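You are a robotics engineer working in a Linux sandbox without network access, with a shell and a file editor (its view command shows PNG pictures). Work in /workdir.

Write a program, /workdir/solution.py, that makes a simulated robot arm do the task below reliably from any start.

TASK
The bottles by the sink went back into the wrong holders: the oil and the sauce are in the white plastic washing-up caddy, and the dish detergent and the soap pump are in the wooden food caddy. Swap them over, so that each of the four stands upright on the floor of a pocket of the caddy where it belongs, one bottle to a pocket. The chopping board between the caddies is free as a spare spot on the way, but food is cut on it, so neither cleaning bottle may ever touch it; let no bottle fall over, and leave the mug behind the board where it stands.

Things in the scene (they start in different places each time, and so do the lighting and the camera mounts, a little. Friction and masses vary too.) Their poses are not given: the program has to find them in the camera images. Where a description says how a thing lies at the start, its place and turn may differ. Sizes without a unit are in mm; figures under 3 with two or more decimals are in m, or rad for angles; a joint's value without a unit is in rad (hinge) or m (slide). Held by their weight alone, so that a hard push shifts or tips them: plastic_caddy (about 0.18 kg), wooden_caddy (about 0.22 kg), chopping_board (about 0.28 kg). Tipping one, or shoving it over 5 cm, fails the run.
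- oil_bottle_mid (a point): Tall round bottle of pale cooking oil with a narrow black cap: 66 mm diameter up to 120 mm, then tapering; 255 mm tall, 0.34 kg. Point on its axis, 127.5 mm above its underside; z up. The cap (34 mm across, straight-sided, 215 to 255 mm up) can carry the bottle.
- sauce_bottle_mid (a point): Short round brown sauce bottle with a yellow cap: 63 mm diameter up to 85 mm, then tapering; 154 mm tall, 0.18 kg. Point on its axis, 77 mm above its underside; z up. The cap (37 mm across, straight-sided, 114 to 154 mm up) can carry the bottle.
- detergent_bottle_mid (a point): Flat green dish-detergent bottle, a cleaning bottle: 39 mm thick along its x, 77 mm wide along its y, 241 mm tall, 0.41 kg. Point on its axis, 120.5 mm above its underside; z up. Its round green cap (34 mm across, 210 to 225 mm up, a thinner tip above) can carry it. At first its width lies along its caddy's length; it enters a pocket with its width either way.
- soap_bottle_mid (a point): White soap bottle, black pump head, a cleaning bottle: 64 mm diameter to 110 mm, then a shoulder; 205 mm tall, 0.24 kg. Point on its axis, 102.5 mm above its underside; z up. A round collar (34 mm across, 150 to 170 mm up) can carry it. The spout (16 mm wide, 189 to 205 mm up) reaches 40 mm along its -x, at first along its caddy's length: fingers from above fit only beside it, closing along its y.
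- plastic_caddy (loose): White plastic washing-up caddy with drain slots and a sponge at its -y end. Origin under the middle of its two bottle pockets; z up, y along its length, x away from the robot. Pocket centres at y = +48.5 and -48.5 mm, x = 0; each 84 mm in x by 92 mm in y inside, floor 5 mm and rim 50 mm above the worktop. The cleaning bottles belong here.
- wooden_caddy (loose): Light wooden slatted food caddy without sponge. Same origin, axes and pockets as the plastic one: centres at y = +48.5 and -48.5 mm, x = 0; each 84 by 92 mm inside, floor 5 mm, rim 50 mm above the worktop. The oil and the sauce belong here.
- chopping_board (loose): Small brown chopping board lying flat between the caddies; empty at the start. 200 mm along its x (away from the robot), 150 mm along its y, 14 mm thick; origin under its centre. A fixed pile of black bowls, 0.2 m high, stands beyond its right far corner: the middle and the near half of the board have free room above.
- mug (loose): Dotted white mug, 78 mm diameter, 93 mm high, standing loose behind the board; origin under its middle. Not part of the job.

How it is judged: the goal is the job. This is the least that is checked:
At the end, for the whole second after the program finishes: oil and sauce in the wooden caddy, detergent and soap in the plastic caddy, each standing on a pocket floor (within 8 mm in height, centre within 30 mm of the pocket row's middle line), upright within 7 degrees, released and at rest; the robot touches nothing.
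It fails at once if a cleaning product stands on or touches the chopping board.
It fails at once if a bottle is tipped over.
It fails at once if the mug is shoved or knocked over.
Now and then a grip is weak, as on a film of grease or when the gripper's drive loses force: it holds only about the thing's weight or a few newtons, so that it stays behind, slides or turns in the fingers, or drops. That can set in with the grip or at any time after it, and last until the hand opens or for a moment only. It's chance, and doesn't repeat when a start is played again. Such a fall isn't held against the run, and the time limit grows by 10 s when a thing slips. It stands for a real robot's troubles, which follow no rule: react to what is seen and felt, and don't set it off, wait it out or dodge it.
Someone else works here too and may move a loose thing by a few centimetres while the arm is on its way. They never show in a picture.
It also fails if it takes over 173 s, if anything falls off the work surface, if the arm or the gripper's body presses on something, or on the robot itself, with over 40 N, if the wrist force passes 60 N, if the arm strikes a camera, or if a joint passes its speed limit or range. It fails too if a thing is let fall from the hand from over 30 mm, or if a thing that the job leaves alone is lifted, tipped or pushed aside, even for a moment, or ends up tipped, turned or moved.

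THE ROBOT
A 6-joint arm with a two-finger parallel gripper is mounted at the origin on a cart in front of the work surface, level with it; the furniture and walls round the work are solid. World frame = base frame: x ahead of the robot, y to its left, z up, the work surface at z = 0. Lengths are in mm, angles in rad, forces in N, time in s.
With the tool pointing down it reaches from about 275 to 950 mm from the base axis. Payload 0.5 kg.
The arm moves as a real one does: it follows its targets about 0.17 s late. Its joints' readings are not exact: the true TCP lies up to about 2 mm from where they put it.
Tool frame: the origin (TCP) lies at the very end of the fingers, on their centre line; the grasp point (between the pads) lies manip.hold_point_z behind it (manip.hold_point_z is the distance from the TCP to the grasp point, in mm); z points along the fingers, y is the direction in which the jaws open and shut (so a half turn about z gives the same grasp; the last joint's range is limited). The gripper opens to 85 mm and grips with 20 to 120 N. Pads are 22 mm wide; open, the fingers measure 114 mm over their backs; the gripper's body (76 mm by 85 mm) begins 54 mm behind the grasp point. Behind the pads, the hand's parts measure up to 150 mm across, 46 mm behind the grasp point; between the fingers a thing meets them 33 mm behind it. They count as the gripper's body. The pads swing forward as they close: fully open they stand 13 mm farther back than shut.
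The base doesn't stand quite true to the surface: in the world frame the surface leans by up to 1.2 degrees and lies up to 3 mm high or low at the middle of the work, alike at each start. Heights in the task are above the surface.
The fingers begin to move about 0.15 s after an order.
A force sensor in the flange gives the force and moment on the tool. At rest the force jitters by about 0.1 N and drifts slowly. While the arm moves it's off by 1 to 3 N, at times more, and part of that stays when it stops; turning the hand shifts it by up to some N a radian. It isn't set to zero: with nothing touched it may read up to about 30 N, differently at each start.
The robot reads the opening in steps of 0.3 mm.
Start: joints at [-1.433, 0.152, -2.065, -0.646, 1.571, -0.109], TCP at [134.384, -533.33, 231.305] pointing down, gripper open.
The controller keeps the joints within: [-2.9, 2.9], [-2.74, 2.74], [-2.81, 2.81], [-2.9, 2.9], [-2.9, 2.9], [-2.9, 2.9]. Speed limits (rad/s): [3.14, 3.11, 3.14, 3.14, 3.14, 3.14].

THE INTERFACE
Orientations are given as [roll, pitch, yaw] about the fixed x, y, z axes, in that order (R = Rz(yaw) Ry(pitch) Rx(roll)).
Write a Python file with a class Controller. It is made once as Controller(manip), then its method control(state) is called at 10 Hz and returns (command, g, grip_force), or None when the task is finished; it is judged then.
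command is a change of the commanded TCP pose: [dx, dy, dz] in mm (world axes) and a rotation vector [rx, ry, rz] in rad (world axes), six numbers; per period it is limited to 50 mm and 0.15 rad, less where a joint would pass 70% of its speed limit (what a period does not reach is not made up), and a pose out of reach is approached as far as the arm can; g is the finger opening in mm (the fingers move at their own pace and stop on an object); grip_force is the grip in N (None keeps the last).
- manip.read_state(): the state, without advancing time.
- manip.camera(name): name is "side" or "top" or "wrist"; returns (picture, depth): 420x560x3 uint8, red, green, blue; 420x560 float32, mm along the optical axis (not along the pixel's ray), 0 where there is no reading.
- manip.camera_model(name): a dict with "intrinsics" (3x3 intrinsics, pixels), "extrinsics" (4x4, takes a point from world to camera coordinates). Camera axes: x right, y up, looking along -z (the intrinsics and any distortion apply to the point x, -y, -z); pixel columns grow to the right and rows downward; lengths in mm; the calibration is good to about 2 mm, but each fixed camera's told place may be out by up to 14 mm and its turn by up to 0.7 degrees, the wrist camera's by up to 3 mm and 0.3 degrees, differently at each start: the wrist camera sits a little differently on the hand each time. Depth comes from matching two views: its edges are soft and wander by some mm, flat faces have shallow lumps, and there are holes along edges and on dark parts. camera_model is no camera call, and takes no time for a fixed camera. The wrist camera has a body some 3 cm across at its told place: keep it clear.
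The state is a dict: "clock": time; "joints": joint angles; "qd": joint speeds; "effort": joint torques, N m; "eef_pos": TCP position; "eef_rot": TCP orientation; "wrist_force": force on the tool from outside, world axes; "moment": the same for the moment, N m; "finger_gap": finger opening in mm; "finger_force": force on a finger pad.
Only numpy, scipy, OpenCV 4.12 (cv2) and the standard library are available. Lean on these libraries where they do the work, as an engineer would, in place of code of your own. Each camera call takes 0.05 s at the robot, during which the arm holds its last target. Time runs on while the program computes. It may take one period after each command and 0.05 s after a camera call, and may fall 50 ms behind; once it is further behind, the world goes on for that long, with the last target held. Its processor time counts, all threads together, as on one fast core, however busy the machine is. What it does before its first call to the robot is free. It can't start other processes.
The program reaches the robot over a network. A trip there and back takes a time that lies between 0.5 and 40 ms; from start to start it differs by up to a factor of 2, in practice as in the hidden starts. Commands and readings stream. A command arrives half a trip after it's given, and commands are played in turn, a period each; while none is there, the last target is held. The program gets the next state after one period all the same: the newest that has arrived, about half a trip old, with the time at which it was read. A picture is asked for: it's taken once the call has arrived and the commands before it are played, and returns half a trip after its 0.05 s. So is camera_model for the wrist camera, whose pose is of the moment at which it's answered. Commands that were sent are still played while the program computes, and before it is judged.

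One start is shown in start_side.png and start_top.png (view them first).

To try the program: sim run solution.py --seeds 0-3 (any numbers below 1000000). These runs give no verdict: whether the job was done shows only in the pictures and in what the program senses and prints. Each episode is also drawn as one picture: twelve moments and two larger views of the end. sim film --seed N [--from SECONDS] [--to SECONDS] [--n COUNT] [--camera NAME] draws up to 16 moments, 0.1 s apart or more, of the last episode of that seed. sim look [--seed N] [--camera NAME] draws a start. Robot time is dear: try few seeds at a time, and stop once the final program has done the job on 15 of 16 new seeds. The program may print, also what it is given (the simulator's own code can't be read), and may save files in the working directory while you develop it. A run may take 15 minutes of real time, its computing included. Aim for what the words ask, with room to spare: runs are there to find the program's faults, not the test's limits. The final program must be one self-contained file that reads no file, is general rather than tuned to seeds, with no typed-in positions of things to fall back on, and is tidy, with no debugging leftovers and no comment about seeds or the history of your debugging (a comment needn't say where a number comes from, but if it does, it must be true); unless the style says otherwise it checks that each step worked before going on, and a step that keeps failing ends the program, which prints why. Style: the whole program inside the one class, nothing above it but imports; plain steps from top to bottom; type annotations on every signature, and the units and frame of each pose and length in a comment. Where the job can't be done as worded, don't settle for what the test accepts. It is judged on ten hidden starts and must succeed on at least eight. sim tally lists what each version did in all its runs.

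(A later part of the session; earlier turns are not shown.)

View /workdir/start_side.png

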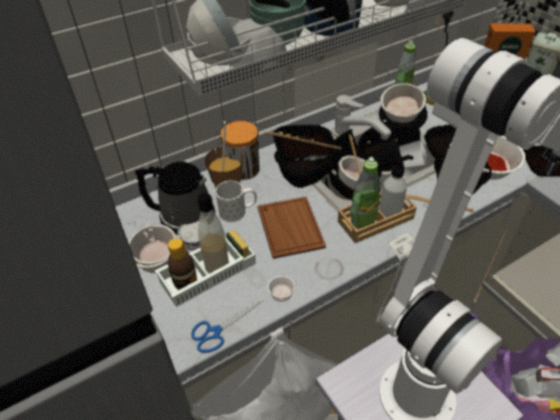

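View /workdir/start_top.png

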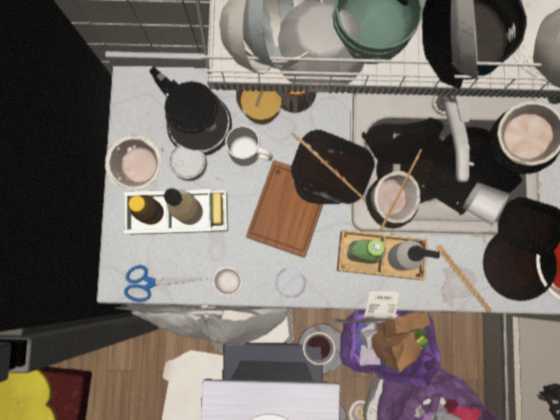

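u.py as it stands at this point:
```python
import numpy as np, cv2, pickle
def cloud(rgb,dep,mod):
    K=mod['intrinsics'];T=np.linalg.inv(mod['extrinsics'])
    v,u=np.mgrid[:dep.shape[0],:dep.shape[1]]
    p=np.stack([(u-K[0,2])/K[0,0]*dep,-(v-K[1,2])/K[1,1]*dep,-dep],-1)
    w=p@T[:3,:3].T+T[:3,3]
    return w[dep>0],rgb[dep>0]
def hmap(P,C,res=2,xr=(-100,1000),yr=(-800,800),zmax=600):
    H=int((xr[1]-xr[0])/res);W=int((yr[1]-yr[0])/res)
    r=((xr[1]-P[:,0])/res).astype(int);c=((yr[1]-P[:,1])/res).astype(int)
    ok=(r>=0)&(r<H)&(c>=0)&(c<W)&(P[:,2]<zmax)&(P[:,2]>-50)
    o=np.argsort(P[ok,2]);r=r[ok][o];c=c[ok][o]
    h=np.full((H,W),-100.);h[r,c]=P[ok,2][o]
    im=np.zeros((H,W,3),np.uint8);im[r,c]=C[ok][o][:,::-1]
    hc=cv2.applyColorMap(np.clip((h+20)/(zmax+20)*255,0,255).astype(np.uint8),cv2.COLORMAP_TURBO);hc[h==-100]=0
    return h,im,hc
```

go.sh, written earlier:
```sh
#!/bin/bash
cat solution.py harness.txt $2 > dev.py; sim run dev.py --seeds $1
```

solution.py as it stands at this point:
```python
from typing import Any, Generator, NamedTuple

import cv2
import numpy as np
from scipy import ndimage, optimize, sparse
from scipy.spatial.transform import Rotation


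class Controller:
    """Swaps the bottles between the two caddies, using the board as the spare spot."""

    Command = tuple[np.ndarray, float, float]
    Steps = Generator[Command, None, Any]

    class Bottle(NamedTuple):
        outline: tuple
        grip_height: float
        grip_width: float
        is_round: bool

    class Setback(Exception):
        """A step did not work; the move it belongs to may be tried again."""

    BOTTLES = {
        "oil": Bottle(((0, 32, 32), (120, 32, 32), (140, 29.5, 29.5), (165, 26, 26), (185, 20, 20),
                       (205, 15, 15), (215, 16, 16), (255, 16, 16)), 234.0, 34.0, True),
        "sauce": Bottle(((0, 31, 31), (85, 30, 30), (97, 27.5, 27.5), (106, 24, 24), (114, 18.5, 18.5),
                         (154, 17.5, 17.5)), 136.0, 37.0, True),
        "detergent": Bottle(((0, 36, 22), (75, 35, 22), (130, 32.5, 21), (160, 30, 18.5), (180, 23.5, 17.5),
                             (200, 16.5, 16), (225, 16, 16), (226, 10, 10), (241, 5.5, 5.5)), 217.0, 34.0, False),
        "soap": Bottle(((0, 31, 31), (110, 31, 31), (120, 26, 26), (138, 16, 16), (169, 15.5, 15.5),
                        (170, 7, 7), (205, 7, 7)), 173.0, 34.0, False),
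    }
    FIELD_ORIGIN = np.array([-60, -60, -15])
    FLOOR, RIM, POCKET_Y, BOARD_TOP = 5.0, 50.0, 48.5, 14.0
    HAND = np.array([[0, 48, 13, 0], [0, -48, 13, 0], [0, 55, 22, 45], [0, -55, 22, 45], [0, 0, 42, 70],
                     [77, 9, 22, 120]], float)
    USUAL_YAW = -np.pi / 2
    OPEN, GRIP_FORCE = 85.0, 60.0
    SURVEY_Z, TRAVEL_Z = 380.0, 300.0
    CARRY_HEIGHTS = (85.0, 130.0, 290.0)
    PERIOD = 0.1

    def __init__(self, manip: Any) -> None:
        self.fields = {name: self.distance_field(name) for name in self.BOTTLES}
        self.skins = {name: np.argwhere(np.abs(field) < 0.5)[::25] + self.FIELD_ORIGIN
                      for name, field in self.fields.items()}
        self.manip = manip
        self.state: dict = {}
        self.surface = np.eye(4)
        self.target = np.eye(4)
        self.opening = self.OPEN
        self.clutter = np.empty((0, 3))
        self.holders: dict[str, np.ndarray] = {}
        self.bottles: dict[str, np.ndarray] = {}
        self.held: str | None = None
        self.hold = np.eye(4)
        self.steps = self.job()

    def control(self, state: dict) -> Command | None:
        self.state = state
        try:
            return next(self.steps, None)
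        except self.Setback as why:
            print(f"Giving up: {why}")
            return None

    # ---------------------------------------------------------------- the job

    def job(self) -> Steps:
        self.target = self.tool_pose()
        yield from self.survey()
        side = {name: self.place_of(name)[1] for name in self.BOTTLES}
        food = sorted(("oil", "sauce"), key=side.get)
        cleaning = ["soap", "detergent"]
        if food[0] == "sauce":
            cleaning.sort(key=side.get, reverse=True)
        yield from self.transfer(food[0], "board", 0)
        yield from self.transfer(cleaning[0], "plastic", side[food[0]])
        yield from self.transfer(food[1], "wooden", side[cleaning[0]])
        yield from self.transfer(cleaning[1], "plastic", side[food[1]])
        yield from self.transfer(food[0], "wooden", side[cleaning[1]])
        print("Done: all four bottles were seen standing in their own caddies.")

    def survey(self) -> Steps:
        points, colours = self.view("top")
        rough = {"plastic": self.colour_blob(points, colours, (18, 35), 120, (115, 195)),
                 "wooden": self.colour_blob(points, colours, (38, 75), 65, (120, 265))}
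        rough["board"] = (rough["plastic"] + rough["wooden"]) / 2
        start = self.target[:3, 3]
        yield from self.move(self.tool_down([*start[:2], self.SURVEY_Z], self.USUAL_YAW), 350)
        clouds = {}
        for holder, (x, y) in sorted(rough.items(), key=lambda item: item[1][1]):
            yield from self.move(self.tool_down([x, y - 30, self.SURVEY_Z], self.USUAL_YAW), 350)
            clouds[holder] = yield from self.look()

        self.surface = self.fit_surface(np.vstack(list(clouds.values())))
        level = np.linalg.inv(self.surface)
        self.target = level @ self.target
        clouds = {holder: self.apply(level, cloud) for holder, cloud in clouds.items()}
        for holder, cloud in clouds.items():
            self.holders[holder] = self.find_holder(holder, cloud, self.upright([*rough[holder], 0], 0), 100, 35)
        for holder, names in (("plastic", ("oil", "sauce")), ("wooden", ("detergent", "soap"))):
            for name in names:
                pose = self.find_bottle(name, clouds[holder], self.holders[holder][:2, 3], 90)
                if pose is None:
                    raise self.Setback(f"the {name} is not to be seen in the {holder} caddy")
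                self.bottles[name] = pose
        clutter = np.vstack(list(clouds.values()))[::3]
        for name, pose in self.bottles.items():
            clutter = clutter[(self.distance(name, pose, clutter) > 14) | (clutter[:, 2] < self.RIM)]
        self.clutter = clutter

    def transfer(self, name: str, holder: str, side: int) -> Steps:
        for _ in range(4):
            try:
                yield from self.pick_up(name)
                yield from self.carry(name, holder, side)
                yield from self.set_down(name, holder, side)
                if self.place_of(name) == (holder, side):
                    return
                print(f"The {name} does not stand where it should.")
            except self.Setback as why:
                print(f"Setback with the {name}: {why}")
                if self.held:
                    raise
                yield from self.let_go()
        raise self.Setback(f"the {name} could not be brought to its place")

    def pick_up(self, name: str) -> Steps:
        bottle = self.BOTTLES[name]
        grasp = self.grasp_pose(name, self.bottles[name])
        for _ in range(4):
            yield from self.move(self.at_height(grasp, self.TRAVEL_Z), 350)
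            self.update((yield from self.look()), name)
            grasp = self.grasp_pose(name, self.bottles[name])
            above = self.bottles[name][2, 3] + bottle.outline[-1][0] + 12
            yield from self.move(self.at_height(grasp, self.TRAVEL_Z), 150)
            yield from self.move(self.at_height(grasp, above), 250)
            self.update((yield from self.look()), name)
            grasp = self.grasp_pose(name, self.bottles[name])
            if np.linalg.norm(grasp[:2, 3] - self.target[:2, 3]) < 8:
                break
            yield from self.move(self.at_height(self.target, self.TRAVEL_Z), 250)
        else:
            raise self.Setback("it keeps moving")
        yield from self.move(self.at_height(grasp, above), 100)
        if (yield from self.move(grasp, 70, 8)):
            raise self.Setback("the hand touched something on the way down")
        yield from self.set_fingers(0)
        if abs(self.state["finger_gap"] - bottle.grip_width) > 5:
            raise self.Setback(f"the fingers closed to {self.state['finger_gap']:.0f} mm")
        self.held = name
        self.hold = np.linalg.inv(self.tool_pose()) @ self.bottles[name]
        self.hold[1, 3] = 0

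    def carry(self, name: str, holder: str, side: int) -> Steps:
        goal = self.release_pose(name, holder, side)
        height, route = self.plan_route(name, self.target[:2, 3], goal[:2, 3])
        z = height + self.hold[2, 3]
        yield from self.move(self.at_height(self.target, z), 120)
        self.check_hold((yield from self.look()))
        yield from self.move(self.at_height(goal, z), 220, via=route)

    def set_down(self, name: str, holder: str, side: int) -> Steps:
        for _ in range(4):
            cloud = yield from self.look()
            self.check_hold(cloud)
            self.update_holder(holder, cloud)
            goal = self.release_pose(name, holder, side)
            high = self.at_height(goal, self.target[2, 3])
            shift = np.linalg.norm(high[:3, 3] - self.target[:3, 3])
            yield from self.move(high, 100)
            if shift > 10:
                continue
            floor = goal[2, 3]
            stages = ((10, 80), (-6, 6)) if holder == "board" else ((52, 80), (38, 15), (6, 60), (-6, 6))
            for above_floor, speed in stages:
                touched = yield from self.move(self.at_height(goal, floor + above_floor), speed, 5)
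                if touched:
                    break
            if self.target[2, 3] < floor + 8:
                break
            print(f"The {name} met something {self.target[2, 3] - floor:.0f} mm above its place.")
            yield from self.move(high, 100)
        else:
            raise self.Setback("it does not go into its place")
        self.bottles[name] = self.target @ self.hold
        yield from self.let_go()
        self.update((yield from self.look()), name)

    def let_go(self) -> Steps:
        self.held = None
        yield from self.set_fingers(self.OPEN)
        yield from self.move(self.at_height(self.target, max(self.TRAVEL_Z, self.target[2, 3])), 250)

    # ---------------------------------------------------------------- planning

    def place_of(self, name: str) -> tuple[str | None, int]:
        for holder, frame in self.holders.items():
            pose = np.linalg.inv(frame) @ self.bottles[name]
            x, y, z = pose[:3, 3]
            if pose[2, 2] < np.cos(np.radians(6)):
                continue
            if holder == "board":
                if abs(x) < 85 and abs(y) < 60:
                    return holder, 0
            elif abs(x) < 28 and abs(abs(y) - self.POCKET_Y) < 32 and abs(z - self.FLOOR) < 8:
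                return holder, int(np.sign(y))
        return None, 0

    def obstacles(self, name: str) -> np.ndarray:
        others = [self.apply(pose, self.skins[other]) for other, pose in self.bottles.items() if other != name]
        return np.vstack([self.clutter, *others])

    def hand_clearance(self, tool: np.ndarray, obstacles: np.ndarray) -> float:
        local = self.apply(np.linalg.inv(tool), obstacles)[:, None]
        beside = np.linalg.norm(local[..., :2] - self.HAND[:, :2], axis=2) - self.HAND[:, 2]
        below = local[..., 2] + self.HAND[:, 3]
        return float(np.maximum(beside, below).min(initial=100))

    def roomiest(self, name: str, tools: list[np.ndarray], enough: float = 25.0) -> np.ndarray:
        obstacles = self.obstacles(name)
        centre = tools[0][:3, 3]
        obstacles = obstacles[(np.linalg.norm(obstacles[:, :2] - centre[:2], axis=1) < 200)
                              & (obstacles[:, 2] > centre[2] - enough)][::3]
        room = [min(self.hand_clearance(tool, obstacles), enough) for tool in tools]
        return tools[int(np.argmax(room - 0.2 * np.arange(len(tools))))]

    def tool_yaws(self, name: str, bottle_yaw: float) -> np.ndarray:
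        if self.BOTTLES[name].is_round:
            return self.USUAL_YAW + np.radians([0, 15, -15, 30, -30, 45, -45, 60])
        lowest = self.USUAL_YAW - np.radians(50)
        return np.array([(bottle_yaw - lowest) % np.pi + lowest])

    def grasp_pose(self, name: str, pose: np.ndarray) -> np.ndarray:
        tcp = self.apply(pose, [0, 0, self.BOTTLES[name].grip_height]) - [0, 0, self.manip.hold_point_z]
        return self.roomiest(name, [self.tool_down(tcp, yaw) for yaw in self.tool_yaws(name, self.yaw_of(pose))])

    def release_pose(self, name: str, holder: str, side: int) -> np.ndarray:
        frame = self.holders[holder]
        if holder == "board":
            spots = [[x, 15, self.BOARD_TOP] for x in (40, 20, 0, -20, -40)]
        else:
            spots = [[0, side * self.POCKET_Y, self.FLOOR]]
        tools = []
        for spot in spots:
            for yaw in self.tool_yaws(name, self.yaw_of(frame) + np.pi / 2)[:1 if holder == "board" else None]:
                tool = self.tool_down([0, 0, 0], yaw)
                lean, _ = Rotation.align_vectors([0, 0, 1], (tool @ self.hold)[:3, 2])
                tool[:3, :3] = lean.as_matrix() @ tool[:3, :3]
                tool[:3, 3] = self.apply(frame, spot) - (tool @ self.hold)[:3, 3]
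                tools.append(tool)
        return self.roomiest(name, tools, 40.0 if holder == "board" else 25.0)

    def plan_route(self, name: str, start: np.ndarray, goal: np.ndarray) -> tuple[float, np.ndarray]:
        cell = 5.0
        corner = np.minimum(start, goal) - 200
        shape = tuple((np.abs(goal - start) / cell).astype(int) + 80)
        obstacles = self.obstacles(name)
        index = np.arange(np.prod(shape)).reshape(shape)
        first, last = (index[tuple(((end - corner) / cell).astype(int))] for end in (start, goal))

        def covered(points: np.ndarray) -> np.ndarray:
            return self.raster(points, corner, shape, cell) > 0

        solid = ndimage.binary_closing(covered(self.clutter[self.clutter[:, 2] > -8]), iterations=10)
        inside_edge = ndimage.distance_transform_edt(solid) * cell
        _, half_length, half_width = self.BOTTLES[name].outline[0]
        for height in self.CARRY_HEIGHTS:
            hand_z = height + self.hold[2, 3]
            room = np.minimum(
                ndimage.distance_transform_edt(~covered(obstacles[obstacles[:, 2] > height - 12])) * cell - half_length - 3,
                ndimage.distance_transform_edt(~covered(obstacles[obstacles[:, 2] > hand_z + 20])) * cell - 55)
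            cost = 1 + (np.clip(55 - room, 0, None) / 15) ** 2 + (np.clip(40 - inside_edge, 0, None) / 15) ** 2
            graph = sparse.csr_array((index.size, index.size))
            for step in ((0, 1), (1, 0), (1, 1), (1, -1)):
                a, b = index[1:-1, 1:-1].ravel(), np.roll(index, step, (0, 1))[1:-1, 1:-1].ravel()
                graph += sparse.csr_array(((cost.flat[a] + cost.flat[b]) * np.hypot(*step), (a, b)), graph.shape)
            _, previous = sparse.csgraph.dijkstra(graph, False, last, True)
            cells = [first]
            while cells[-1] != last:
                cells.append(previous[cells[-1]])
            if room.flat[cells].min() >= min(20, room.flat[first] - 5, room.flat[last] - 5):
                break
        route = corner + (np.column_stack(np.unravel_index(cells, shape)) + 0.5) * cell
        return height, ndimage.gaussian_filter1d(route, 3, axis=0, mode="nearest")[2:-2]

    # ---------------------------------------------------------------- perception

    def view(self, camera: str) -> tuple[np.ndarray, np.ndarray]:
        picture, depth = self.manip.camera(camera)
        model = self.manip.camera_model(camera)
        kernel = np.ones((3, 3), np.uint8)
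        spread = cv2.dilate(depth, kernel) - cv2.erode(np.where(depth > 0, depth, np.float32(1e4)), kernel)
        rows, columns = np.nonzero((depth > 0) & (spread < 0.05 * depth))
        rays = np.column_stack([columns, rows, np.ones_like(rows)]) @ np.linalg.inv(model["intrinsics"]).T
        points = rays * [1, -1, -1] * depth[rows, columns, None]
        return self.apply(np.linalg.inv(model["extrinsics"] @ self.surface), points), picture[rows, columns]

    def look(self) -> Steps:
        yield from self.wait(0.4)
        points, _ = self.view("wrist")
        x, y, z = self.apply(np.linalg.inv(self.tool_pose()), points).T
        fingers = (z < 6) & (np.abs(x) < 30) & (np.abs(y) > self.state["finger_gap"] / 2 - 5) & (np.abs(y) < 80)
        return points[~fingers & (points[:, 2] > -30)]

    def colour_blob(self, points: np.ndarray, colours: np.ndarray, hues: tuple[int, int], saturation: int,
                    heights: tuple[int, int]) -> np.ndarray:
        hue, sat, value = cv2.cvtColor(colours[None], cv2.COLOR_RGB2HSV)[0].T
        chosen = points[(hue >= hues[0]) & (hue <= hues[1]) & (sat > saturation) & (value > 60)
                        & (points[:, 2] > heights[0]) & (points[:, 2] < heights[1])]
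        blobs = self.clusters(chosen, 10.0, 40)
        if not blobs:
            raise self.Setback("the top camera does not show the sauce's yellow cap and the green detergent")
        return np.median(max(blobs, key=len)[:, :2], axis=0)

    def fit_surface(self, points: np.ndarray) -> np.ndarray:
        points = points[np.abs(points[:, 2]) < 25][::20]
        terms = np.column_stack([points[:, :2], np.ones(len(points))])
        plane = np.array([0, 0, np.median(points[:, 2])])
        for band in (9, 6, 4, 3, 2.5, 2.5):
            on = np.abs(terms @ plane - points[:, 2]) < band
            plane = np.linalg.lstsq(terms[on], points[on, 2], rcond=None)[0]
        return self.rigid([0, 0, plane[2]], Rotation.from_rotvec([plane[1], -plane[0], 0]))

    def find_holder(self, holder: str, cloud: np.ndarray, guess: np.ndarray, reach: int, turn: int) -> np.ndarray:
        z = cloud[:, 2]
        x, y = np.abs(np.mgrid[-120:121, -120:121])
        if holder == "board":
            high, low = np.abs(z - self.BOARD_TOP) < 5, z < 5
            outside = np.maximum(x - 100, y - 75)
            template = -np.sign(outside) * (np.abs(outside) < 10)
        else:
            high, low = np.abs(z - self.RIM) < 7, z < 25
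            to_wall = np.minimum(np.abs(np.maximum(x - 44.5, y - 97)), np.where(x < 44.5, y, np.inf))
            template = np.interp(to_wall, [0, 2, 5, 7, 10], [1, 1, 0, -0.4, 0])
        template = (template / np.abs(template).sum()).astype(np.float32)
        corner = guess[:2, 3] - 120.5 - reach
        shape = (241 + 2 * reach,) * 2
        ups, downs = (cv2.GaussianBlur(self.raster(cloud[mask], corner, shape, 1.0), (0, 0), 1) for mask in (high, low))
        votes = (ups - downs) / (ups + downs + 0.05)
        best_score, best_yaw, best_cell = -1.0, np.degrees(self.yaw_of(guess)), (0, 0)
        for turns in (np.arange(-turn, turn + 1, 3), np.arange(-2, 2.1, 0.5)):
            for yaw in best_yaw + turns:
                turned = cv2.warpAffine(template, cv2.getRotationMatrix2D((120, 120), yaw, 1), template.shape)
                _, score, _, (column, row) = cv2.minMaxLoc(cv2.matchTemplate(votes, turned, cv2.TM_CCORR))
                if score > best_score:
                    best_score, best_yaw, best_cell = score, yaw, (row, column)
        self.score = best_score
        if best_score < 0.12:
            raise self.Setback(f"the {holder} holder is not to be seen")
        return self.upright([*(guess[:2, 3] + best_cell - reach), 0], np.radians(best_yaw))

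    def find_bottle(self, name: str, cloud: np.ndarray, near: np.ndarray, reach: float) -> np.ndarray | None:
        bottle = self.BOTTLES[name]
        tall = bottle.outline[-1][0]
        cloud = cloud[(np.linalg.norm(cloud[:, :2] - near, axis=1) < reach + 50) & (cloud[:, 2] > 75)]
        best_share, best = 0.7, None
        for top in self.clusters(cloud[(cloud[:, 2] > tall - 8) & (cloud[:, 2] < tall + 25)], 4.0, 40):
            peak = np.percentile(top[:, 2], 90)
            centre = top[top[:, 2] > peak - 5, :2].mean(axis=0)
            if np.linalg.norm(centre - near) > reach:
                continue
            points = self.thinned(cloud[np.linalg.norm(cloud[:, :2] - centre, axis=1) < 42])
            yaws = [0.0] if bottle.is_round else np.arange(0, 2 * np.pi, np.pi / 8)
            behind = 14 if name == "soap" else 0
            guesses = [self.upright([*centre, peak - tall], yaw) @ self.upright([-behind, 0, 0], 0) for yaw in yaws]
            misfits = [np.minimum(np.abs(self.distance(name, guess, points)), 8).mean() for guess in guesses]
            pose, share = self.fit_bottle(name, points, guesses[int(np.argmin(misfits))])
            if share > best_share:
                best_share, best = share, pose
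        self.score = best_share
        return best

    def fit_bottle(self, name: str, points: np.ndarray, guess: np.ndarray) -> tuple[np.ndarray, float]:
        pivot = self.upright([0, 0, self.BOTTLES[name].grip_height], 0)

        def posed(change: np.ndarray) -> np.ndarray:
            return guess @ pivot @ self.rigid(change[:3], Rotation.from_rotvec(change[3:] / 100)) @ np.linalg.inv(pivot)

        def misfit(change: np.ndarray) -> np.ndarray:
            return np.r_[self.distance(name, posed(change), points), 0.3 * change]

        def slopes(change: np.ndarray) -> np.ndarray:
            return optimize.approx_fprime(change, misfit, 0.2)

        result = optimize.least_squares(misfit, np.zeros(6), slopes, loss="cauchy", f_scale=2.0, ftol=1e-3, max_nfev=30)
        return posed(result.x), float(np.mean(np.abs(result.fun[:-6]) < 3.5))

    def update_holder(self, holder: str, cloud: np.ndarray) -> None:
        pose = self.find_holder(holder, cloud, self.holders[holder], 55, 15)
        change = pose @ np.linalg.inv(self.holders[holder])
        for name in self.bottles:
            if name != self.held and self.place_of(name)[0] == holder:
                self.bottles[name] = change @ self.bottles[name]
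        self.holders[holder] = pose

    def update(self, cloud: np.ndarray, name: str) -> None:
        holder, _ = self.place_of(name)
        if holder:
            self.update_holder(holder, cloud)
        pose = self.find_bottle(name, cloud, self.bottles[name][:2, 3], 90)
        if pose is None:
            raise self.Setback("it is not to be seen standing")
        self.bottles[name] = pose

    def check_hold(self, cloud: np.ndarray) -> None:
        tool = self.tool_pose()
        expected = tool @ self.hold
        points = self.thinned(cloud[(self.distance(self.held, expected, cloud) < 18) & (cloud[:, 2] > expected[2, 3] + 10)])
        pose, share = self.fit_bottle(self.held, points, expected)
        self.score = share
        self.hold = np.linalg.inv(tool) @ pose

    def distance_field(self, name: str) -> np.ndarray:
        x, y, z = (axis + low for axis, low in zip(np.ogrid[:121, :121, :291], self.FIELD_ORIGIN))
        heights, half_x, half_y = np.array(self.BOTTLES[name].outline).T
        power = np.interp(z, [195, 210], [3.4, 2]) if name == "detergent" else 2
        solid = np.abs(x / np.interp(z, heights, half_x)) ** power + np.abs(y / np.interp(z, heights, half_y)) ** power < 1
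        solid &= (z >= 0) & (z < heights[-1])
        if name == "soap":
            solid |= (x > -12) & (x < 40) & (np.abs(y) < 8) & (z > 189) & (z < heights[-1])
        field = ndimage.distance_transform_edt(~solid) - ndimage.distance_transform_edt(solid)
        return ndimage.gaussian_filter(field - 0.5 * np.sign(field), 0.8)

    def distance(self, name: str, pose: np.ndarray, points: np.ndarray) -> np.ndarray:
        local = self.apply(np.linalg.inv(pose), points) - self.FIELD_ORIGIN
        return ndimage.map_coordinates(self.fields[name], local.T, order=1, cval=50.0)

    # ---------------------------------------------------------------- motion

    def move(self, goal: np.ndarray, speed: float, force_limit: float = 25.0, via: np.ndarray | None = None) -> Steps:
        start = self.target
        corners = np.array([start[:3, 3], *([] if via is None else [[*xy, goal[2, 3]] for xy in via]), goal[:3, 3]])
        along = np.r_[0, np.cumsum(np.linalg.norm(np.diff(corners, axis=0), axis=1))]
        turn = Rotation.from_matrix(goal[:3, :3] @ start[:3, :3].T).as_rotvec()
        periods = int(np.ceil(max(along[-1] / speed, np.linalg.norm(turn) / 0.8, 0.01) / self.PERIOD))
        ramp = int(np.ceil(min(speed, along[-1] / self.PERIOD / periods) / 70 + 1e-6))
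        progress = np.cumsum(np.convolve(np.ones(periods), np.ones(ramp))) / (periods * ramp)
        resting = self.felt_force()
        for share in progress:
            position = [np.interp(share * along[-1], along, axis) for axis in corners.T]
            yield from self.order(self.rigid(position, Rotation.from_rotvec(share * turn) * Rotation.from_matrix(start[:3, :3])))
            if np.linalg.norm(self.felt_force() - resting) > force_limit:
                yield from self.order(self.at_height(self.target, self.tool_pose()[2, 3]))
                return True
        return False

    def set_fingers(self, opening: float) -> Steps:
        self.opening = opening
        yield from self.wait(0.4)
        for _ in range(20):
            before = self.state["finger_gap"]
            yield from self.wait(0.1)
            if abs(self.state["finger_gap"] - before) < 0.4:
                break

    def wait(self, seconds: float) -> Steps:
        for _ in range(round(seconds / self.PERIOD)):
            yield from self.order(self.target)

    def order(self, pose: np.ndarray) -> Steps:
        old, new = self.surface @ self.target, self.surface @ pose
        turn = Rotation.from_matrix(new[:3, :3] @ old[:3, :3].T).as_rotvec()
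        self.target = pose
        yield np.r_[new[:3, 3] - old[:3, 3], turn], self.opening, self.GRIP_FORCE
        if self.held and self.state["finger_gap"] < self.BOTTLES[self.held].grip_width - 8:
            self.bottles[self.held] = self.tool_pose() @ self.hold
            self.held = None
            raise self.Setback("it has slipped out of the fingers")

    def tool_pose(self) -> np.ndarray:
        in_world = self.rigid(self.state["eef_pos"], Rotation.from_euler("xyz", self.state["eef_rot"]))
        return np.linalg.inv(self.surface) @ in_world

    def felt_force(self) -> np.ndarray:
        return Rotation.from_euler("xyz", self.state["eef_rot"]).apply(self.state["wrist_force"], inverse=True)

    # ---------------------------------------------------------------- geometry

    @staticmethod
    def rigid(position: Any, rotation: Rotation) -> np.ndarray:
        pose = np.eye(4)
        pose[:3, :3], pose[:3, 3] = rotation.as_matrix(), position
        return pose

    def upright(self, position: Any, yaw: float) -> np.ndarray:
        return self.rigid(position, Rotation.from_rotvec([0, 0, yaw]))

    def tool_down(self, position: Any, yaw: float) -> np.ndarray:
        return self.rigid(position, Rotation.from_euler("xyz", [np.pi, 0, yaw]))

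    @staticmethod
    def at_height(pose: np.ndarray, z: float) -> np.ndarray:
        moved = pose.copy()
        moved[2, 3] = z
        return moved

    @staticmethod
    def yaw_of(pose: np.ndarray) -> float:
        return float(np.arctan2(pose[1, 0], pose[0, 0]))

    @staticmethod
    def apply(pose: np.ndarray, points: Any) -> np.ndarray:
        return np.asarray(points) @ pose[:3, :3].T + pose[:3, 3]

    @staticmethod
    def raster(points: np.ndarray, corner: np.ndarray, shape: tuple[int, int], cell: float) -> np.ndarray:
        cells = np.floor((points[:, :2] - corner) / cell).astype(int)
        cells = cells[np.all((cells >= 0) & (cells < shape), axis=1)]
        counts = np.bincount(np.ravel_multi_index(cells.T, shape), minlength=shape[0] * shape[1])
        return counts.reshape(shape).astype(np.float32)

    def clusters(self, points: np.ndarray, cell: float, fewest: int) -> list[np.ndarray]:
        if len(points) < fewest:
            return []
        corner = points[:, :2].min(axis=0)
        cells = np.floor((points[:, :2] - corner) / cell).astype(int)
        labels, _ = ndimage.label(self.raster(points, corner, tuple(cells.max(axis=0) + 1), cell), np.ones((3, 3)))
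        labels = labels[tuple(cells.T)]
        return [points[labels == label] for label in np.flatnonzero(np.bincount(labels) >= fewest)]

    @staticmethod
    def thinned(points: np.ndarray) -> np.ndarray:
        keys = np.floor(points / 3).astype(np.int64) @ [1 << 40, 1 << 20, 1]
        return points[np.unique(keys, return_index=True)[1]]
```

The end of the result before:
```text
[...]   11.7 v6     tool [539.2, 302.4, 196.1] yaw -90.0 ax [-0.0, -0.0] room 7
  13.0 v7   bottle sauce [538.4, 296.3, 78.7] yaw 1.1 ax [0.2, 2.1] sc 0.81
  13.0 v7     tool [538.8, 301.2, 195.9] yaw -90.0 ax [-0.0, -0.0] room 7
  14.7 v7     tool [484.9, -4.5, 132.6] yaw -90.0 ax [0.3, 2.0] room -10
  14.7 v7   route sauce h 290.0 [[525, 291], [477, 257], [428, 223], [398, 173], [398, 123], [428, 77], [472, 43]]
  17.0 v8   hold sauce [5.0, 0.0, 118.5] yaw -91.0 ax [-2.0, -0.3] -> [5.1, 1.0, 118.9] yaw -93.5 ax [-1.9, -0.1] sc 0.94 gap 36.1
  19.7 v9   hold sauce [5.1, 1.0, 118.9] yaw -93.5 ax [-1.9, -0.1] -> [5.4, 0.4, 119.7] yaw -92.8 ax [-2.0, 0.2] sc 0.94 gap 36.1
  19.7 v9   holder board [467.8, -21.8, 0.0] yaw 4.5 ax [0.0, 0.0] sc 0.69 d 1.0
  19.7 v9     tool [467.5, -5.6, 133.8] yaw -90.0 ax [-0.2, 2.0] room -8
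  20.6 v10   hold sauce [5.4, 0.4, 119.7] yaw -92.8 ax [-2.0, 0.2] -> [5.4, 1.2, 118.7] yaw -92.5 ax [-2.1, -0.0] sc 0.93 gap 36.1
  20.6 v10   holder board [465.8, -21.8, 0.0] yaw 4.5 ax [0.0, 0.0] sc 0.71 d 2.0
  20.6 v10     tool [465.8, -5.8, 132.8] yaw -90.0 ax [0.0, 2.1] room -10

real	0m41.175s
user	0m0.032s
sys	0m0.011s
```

```bash
cd /workdir; cat >> u.py <<'E'
import glob
def load(tag=None):
    f=f'data/{tag}.pkl' if tag else sorted(glob.glob('data/r*.pkl'))[-1]
    S=[];V=[]
    with open(f,'rb') as h:
        while 1:
            try: r=pickle.load(h)
            except EOFError: break
            (S if r[0]=='s' else V).append(r[1:] if r[0]=='s' else r[1])
    return S,V
def trace(S,a,b):
    for st,r,t,sf,held in S:
        if a<=st['clock']<=b: print(f"{st['clock']:.2f} pos {st['eef_pos'].round(1)} tz {(sf@t)[2,3]:.1f} F {st['wrist_force'].round(1)} M {st['moment'].round(2)} gap {st['finger_gap']:.1f} ff {st['finger_force']:.1f} {held}")
def ps(p): return None if p is None else f"{np.round(p[:3,3],1).tolist()} yaw {np.degrees(np.arctan2(p[1,0],p[0,0])):.1f} ax {np.round(np.degrees(p[:2,2]),1).tolist()}"
class M:
    hold_point_z=18.7
    def camera(s,n): return s.v['rgb'],s.v['dep']
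    def camera_model(s,n): return s.v['mod']
def drain(g):
    try:
        while 1: next(g)
    except StopIteration as e: return e.value
def look(c,v):
    c.manip.v=v;c.state=v['state'];c.target=c.tool_pose();return drain(c.look())
def dv(d):
    c=cv2.applyColorMap(np.clip((d-80)/450*255,0,255).astype(np.uint8),cv2.COLORMAP_TURBO);c[d==0]=0;return c
def sheet(V,ids,fn='pics/a.png'):
    t=[np.vstack([V[i]['rgb'][...,::-1],dv(V[i]['dep'])]) for i in ids];cv2.imwrite(fn,np.hstack(t))
E
python3 - <<'E'
from u import *
S,V=load();trace(S,13.3,17.2);print();trace(S,20.5,24)
sheet(V,[5,8,10])
import solution
c=solution.Controller(M());c.surface=S[-1][3]
P=np.vstack([look(c,V[i]) for i in (1,2,3)])
h,im,hc=hmap(P,np.zeros((len(P),3),np.uint8),1.5,(250,850),(-500,500),400);cv2.imwrite('pics/b.png',cv2.resize(hc,None,fx=2,fy=2,interpolation=0))
E
```

View /workdir/pics/a.png

View /workdir/pics/b.png

```text
13.36 pos [541.1 301.8 251.6] tz 237.0 F [  6.4   7.3 -12.9] M [ 0.29 -0.1   0.08] gap 85.1 ff 0.0 None
13.46 pos [541.  301.7 250. ] tz 230.0 F [  6.1   7.5 -12.2] M [ 0.29 -0.08  0.09] gap 85.1 ff 0.0 None
13.56 pos [540.7 301.6 244.5] tz 223.0 F [  6.1   7.1 -12.9] M [ 0.28 -0.1   0.08] gap 85.1 ff 0.0 None
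13.66 pos [540.3 301.4 236.7] tz 216.0 F [  6.4   6.8 -13.1] M [ 0.29 -0.09  0.09] gap 85.1 ff 0.0 None
13.76 pos [540.2 301.3 229.3] tz 209.0 F [  6.5   7.1 -13.1] M [ 0.29 -0.1   0.09] gap 85.1 ff 0.0 None
13.86 pos [540.2 301.3 222.4] tz 202.0 F [  5.7   7.1 -12.8] M [ 0.3  -0.11  0.09] gap 85.1 ff 0.0 None
13.96 pos [540.2 301.4 215.6] tz 202.0 F [  5.    7.1 -12. ] M [ 0.3  -0.08  0.09] gap 85.1 ff 0.0 None
14.06 pos [540.2 301.3 208.7] tz 202.0 F [  6.2   7.9 -12.8] M [ 0.3  -0.1   0.09] gap 85.1 ff 0.0 None
14.16 pos [539.7 301.1 203.4] tz 202.0 F [  6.5   7.5 -13.5] M [ 0.29 -0.11  0.08] gap 82.7 ff 0.0 None
14.26 pos [539.9 301.2 202.5] tz 202.0 F [  6.2   7.  -13.2] M [ 0.29 -0.1   0.09] gap 69.4 ff 0.0 None
14.36 pos [540.1 301.3 202.7] tz 202.0 F [  6.1   7.  -13.2] M [ 0.29 -0.09  0.09] gap 54.8 ff 0.0 None
14.46 pos [540.4 301.3 202.9] tz 202.0 F [  7.4   6.7 -11.1] M [ 0.25 -0.17  0.08] gap 39.7 ff 1.0 None
14.56 pos [541.  301.3 203.3] tz 202.0 F [ 5.7  6.9 -5.5] M [0.29 0.4  0.1 ] gap 36.1 ff 57.3 None
14.66 pos [541.  301.3 203.3] tz 207.9 F [ 5.4  7.3 -5.8] M [0.31 0.41 0.1 ] gap 36.1 ff 57.3 sauce
14.76 pos [541.  301.3 203.3] tz 219.7 F [ 5.8  7.2 -5.9] M [0.31 0.4  0.1 ] gap 36.1 ff 57.3 sauce
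14.86 pos [540.8 301.2 203.3] tz 231.5 F [ 6.9  7.6 -6. ] M [ 0.44 -0.12  0.1 ] gap 36.1 ff 57.9 sauce
14.96 pos [537.2 299.4 204. ] tz 243.3 F [  5.2   7.2 -18.8] M [0.28 0.04 0.08] gap 36.1 ff 58.1 sauce
15.06 pos [536.8 299.1 214. ] tz 255.1 F [  5.6   7.4 -17.9] M [ 0.3  -0.06  0.08] gap 36.1 ff 58.1 sauce
15.16 pos [539.6 300.1 230.4] tz 266.9 F [  5.8   7.6 -17.3] M [ 0.32 -0.14  0.08] gap 36.1 ff 58.2 sauce
15.26 pos [540.7 300.5 244.8] tz 278.8 F [  6.1   7.1 -17.3] M [ 0.32 -0.11  0.08] gap 36.1 ff 58.2 sauce
15.36 pos [540.8 300.5 256.9] tz 290.6 F [  6.5   6.6 -17.8] M [ 0.32 -0.08  0.09] gap 36.1 ff 58.2 sauce
15.46 pos [540.9 300.5 268.7] tz 302.4 F [  6.6   7.8 -16.7] M [ 0.32 -0.08  0.09] gap 36.1 ff 58.2 sauce
15.56 pos [541.1 300.5 280.6] tz 314.2 F [  6.4   6.2 -17.2] M [ 0.31 -0.1   0.08] gap 36.1 ff 58.2 sauce
15.66 pos [541.3 300.6 292.5] tz 326.0 F [  7.5   6.8 -18. ] M [ 0.32 -0.1   0.09] gap 36.1 ff 58.2 sauce
15.76 pos [541.4 300.5 304.4] tz 337.8 F [  7.3   7.3 -17.5] M [ 0.33 -0.09  0.09] gap 36.1 ff 58.2 sauce
15.86 pos [541.5 300.6 316.3] tz 349.6 F [  6.5   7.5 -17.7] M [ 0.32 -0.08  0.08] gap 36.1 ff 58.2 sauce
15.96 pos [541.6 300.6 328.1] tz 361.4 F [  6.5   7.4 -17.6] M [ 0.32 -0.1   0.08] gap 36.1 ff 58.2 sauce
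16.06 pos [541.7 300.5 339.9] tz 373.2 F [  7.    6.8 -17.3] M [ 0.32 -0.09  0.08] gap 36.1 ff 58.2 sauce
16.16 pos [541.8 300.5 351.7] tz 385.1 F [  6.4   7.2 -17.4] M [ 0.31 -0.09  0.08] gap 36.1 ff 58.2 sauce
16.26 pos [541.9 300.5 363.5] tz 396.9 F [  6.5   6.9 -17.6] M [ 0.31 -0.08  0.08] gap 36.1 ff 58.2 sauce
16.36 pos [542.  300.5 375.4] tz 408.7 F [  6.8   6.6 -17.5] M [ 0.31 -0.08  0.08] gap 36.1 ff 58.2 sauce
16.46 pos [542.1 300.5 387.2] tz 414.6 F [  6.1   6.6 -16.8] M [ 0.32 -0.1   0.09] gap 36.1 ff 58.2 sauce
16.56 pos [542.2 300.5 399. ] tz 414.6 F [  5.8   6.8 -17.4] M [ 0.31 -0.08  0.08] gap 36.1 ff 58.2 sauce
16.66 pos [542.6 300.7 409.3] tz 414.6 F [  6.1   7.2 -16.4] M [ 0.32 -0.09  0.08] gap 36.1 ff 58.2 sauce
16.76 pos [542.7 300.7 414.5] tz 414.6 F [  6.2   7.6 -16.7] M [ 0.32 -0.1   0.09] gap 36.1 ff 58.2 sauce
16.86 pos [542.2 300.4 414.8] tz 414.6 F [  6.5   7.  -17.3] M [ 0.31 -0.09  0.08] gap 36.1 ff 58.2 sauce
16.96 pos [542.  300.4 414.6] tz 414.6 F [  6.4   7.  -17.4] M [ 0.31 -0.1   0.08] gap 36.1 ff 58.2 sauce
17.17 pos [542.1 300.4 414.9] tz 414.7 F [  6.5   7.  -16.8] M [ 0.31 -0.12  0.08] gap 36.1 ff 58.2 sauce

20.51 pos [471.8  -6.3 416.6] tz 415.0 F [  6.8   7.2 -16.9] M [ 0.23 -0.12  0.07] gap 36.1 ff 58.2 sauce
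20.61 pos [471.4  -6.3 416. ] tz 415.0 F [  7.    7.3 -16.8] M [ 0.24 -0.12  0.07] gap 36.1 ff 58.2 sauce
20.92 pos [471.1  -6.3 415.5] tz 411.1 F [  6.5   7.5 -16.7] M [ 0.24 -0.15  0.07] gap 36.1 ff 58.2 sauce
21.02 pos [470.2  -6.5 415.2] tz 403.3 F [  6.6   7.5 -16.3] M [ 0.24 -0.16  0.07] gap 36.1 ff 58.2 sauce
21.12 pos [468.8  -6.7 413.9] tz 395.5 F [  6.4   7.6 -16.6] M [ 0.24 -0.08  0.09] gap 36.1 ff 58.2 sauce
21.22 pos [468.8  -6.8 410.2] tz 387.6 F [  7.4   6.8 -15.5] M [ 0.23 -0.13  0.08] gap 36.1 ff 58.2 sauce
21.32 pos [468.3  -6.6 404.1] tz 379.8 F [  5.9   7.9 -17.1] M [ 0.25 -0.09  0.08] gap 36.1 ff 58.2 sauce
21.42 pos [468.   -6.5 397.2] tz 372.0 F [  6.3   7.9 -15.9] M [ 0.24 -0.1   0.08] gap 36.1 ff 58.2 sauce
21.52 pos [468.3  -6.5 388.9] tz 364.2 F [  6.    7.  -16.4] M [ 0.24 -0.11  0.08] gap 36.1 ff 58.2 sauce
21.62 pos [468.5  -6.5 380.1] tz 356.4 F [  6.3   7.5 -16.7] M [ 0.23 -0.1   0.07] gap 36.1 ff 58.2 sauce
21.72 pos [468.6  -6.5 371.9] tz 348.6 F [  6.5   7.2 -16.4] M [ 0.23 -0.1   0.08] gap 36.1 ff 58.2 sauce
21.82 pos [468.7  -6.5 363.9] tz 340.8 F [  7.1   7.6 -16.3] M [ 0.23 -0.12  0.07] gap 36.1 ff 58.2 sauce
21.92 pos [468.7  -6.5 356.1] tz 332.9 F [  6.2   7.5 -15.4] M [ 0.23 -0.11  0.07] gap 36.1 ff 58.2 sauce
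22.02 pos [468.7  -6.5 348.3] tz 325.1 F [  6.5   7.4 -16.7] M [ 0.23 -0.11  0.08] gap 36.1 ff 58.2 sauce
22.12 pos [468.6  -6.4 340.4] tz 317.3 F [  6.7   6.9 -16.5] M [ 0.24 -0.1   0.08] gap 36.1 ff 58.2 sauce
22.22 pos [468.6  -6.4 332.6] tz 309.5 F [  6.4   7.2 -16.5] M [ 0.24 -0.1   0.08] gap 36.1 ff 58.2 sauce
22.32 pos [468.5  -6.4 324.8] tz 301.7 F [  6.6   7.9 -16. ] M [ 0.23 -0.11  0.07] gap 36.1 ff 58.2 sauce
22.42 pos [468.5  -6.4 317. ] tz 293.9 F [  6.1   7.4 -16.6] M [ 0.24 -0.11  0.07] gap 36.1 ff 58.2 sauce
22.52 pos [468.4  -6.4 309.1] tz 286.1 F [  6.3   8.2 -16.2] M [ 0.25 -0.11  0.08] gap 36.1 ff 58.2 sauce
22.62 pos [468.3  -6.4 301.3] tz 278.2 F [  5.5   7.  -16.2] M [ 0.23 -0.1   0.08] gap 36.1 ff 58.2 sauce
22.72 pos [468.3  -6.4 293.5] tz 270.4 F [  6.5   7.  -16.4] M [ 0.23 -0.11  0.08] gap 36.1 ff 58.2 sauce
22.82 pos [468.2  -6.4 285.7] tz 262.6 F [  6.8   8.1 -16.8] M [ 0.25 -0.11  0.08] gap 36.1 ff 58.2 sauce
22.92 pos [468.1  -6.5 277.9] tz 254.8 F [  6.1   7.3 -15.9] M [ 0.23 -0.11  0.08] gap 36.1 ff 58.2 sauce
23.02 pos [468.1  -6.6 270.1] tz 247.0 F [  5.7   7.6 -16.2] M [ 0.22 -0.11  0.07] gap 36.1 ff 58.2 sauce
23.12 pos [468.   -6.6 262.3] tz 239.2 F [  6.1   7.5 -16.5] M [ 0.23 -0.1   0.07] gap 36.1 ff 58.2 sauce
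23.22 pos [468.   -6.6 254.5] tz 231.4 F [  6.1   7.6 -16.2] M [ 0.24 -0.1   0.08] gap 36.1 ff 58.2 sauce
23.32 pos [467.9  -6.6 246.6] tz 223.5 F [  6.5   7.4 -16.5] M [ 0.24 -0.11  0.08] gap 36.1 ff 58.2 sauce
23.42 pos [467.8  -6.5 238.8] tz 215.7 F [  6.3   7.6 -16.3] M [ 0.24 -0.12  0.08] gap 36.1 ff 58.2 sauce
23.52 pos [467.8  -6.5 231. ] tz 207.9 F [  6.1   8.1 -16.6] M [ 0.23 -0.11  0.07] gap 36.1 ff 58.2 sauce
23.62 pos [467.7  -6.5 223.2] tz 200.1 F [  6.2   7.1 -16.8] M [ 0.23 -0.1   0.07] gap 36.1 ff 58.2 sauce
23.72 pos [467.7  -6.5 215.4] tz 192.3 F [  5.9   7.4 -16. ] M [ 0.23 -0.11  0.07] gap 36.1 ff 58.2 sauce
23.82 pos [472.9  -6.8 213.9] tz 213.9 F [-3.  11.8 24. ] M [ 1.22  3.84 -0.07] gap 36.1 ff 64.8 sauce
23.92 pos [478.7  -7.4 213.5] tz 218.7 F [-6.2 14.2 48.3] M [ 1.88  5.43 -0.1 ] gap 36.1 ff 67.4 sauce
```

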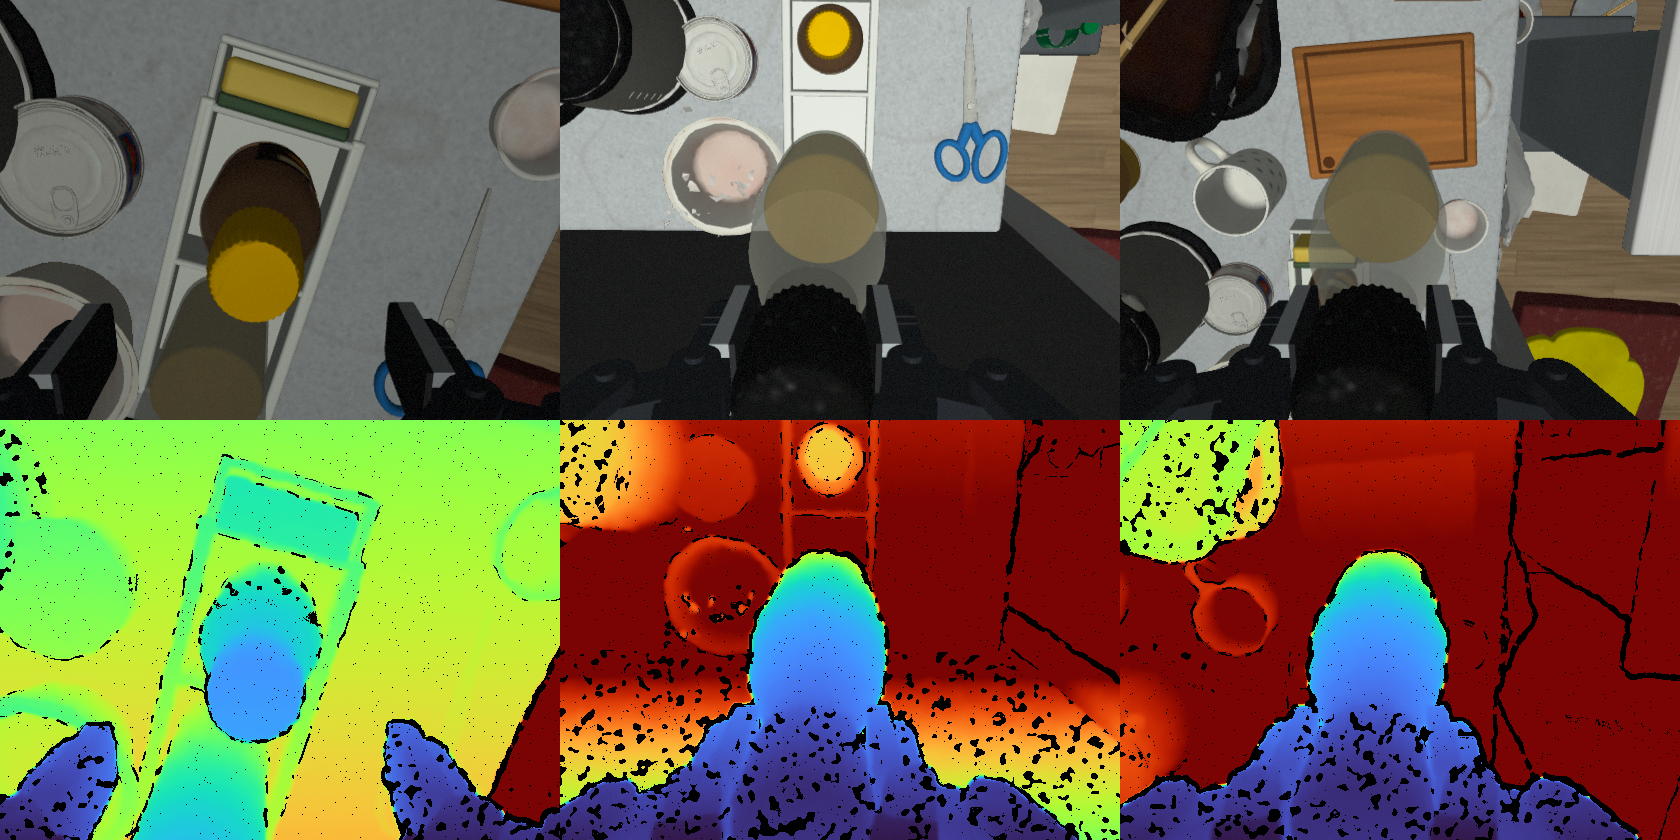

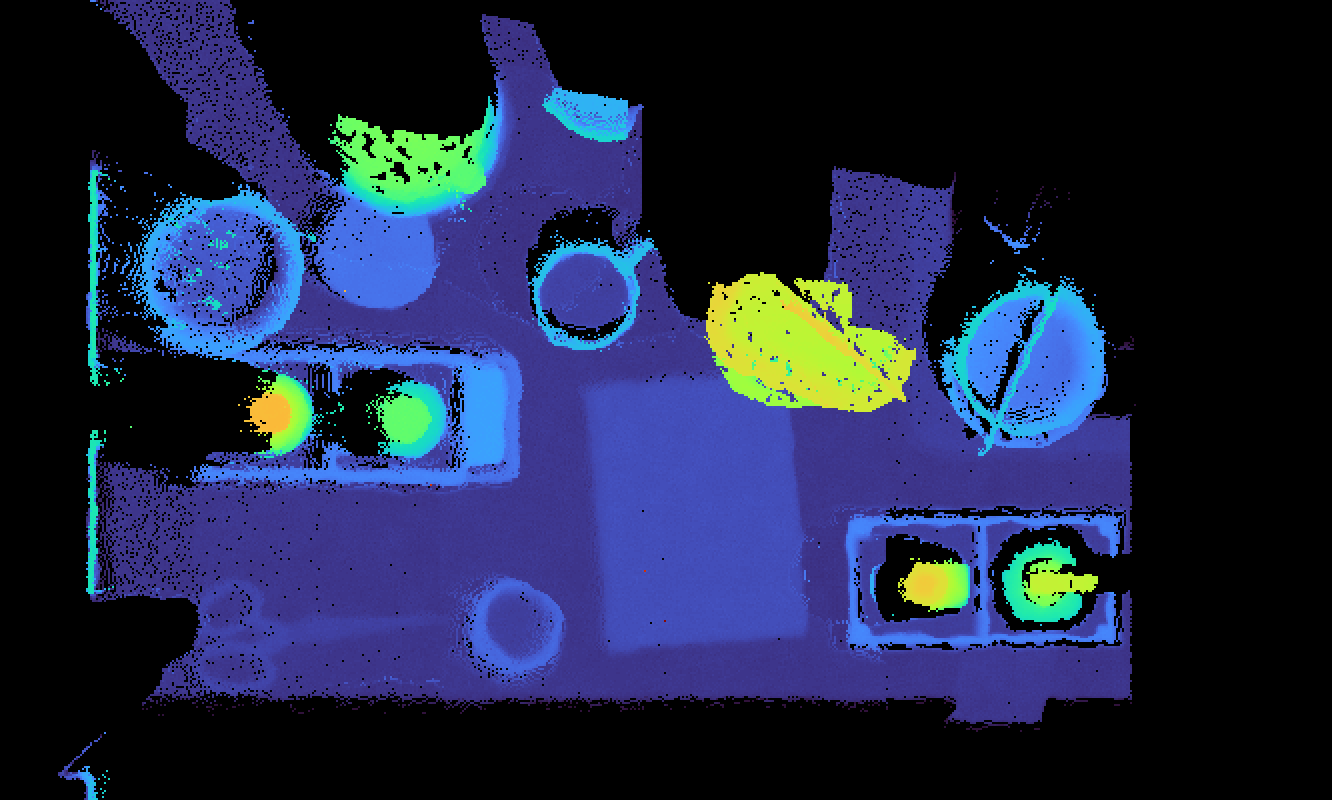

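```bash
cd /workdir; python3 - <<'E'
s=open('solution.py').read()
def rep(a,b):
    global s
    assert s.count(a)==1,a
    s=s.replace(a,b)
rep('''        clutter = np.vstack(list(clouds.values()))[::3]
        for name, pose in self.bottles.items():
            clutter = clutter[(self.distance(name, pose, clutter) > 14) | (clutter[:, 2] < self.RIM)]
        self.clutter = clutter
''','''        clutter = self.thinned(np.vstack(list(clouds.values())), 6.0, 6)
        for holder in ("plastic", "wooden"):
            x, y, z = self.apply(np.linalg.inv(self.holders[holder]), clutter).T
            clutter = clutter[(np.abs(x) > 50) | (np.abs(y) > 110) | (z < self.RIM + 5)]
        self.clutter = clutter[clutter[:, 2] < self.SURVEY_Z - 40]
''')
rep('''    def thinned(points: np.ndarray) -> np.ndarray:
        keys = np.floor(points / 3).astype(np.int64) @ [1 << 40, 1 << 20, 1]
        return points[np.unique(keys, return_index=True)[1]]''','''    def thinned(points: np.ndarray, cell: float = 3.0, fewest: int = 1) -> np.ndarray:
        keys = np.floor(points / cell).astype(np.int64) @ [1 << 40, 1 << 20, 1]
        _, first, counts = np.unique(keys, return_index=True, return_counts=True)
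        return points[first[counts >= fewest]]''')
rep("centre[2] - enough)][::3]","centre[2] - enough)]")
rep('''        best_share, best = 0.7, None''','''        best_share, best = 0.8, None''')
rep('''            if np.linalg.norm(centre - near) > reach:
                continue
            points = self.thinned(cloud[np.linalg.norm(cloud[:, :2] - centre, axis=1) < 42])
''','''            points = self.thinned(cloud[np.linalg.norm(cloud[:, :2] - centre, axis=1) < 42])
            if np.linalg.norm(centre - near) > reach or peak > tall + 20 or np.sum(points[:, 2] > peak + 8) > 10:
                continue
''')
rep('''        yield from self.set_fingers(0)
''','''        yield from self.wait(0.1)
        yield from self.set_fingers(0)
''')
open('solution.py','w').write(s)
E
time ./go.sh 0-0; cat $(ls -t data/r*.txt | head -1)
```

```text
seed 0: ran (13.8 s, 0.95 s of it while the program computed)
  peaks (forces smoothed over 0.04 s; joint_speed as a share of its limit): {'wrist_N': 1.05, 'joint_speed': 0.23}
  printed:
    LOG /workdir/data/r217822334
    Setback with the sauce: it is not to be seen standing
    Setback with the sauce: it is not to be seen standing
    Setback with the sauce: it is not to be seen standing
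    Setback with the sauce: it is not to be seen standing
    Giving up: the sauce could not be brought to its place
seed 0 drawn, picture: /workdir/pics/film_14_0.png
1 run
   6.1 v3   holder wooden [414.9, -237.7, 0.0] yaw 0.0 ax [0.0, 0.0] sc 0.40 d 62.0
   6.1 v3   holder board [466.8, -21.8, 0.0] yaw 4.5 ax [0.0, 0.0] sc 0.86 d 32.3
   6.1 v3   holder plastic [537.7, 250.0, 0.0] yaw -1.0 ax [0.0, -0.0] sc 0.48 d 58.3
   6.1 v3   bottle oil [540.1, 298.5, 4.8] yaw -0.1 ax [-0.1, 0.1] sc 1.00
   6.1 v3   bottle sauce [535.6, 197.3, 4.3] yaw -0.7 ax [0.1, 0.8] sc 1.00
   6.1 v3   bottle detergent [412.8, -192.0, 5.6] yaw 91.3 ax [-0.3, -0.4] sc 0.99
   6.1 v3   bottle soap [412.6, -283.5, 5.9] yaw -91.9 ax [0.0, -0.1] sc 0.97
   6.1 v3 TRANSFER ('sauce', 'board', 0)
   6.1 v3     tool [535.9, 199.1, 121.6] yaw -90.0 ax [-0.0, -0.0] room 32
   7.8 v4   holder plastic [536.7, 249.0, 0.0] yaw -1.0 ax [0.0, -0.0] sc 0.49 d 1.4
   7.8 v4   bottle sauce None sc 0.80
   7.8 v4   let_go tcp [535.9, 199.1, 300.0] yaw -90.0 ax [-0.0, -0.0] bottle [536.5, 198.5, 301.6] yaw -90.0 ax [0.1, -0.1]
   8.6 v4     tool [534.9, 198.1, 121.6] yaw -90.0 ax [-0.0, -0.0] room 32
   9.1 v5   holder plastic [536.7, 250.0, 0.0] yaw -1.0 ax [0.0, -0.0] sc 0.51 d 1.0
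   9.1 v5   bottle sauce None sc 0.80
   9.1 v5   let_go tcp [534.9, 198.1, 300.0] yaw -90.0 ax [-0.0, -0.0] bottle [534.8, 198.5, 299.0] yaw -90.0 ax [-0.2, -0.1]
   9.9 v5     tool [534.9, 199.1, 121.6] yaw -90.0 ax [-0.0, -0.0] room 32
  10.4 v6   holder plastic [536.7, 250.0, 0.0] yaw -1.0 ax [0.0, -0.0] sc 0.49 d 0.0
  10.4 v6   bottle sauce None sc 0.80
  10.4 v6   let_go tcp [534.9, 199.1, 300.0] yaw -90.0 ax [-0.0, -0.0] bottle [534.9, 197.8, 300.6] yaw -90.0 ax [-0.0, -0.1]
  11.2 v6     tool [534.9, 199.1, 121.6] yaw -90.0 ax [-0.0, -0.0] room 32
  11.7 v7   holder plastic [536.7, 250.0, 0.0] yaw -1.0 ax [0.0, -0.0] sc 0.51 d 0.0
  11.7 v7   bottle sauce None sc 0.80
  11.7 v7   let_go tcp [534.9, 199.1, 300.0] yaw -90.0 ax [-0.0, -0.0] bottle [534.6, 198.6, 300.6] yaw -90.0 ax [-0.0, -0.1]

real	0m22.510s
user	0m0.032s
sys	0m0.016s
```

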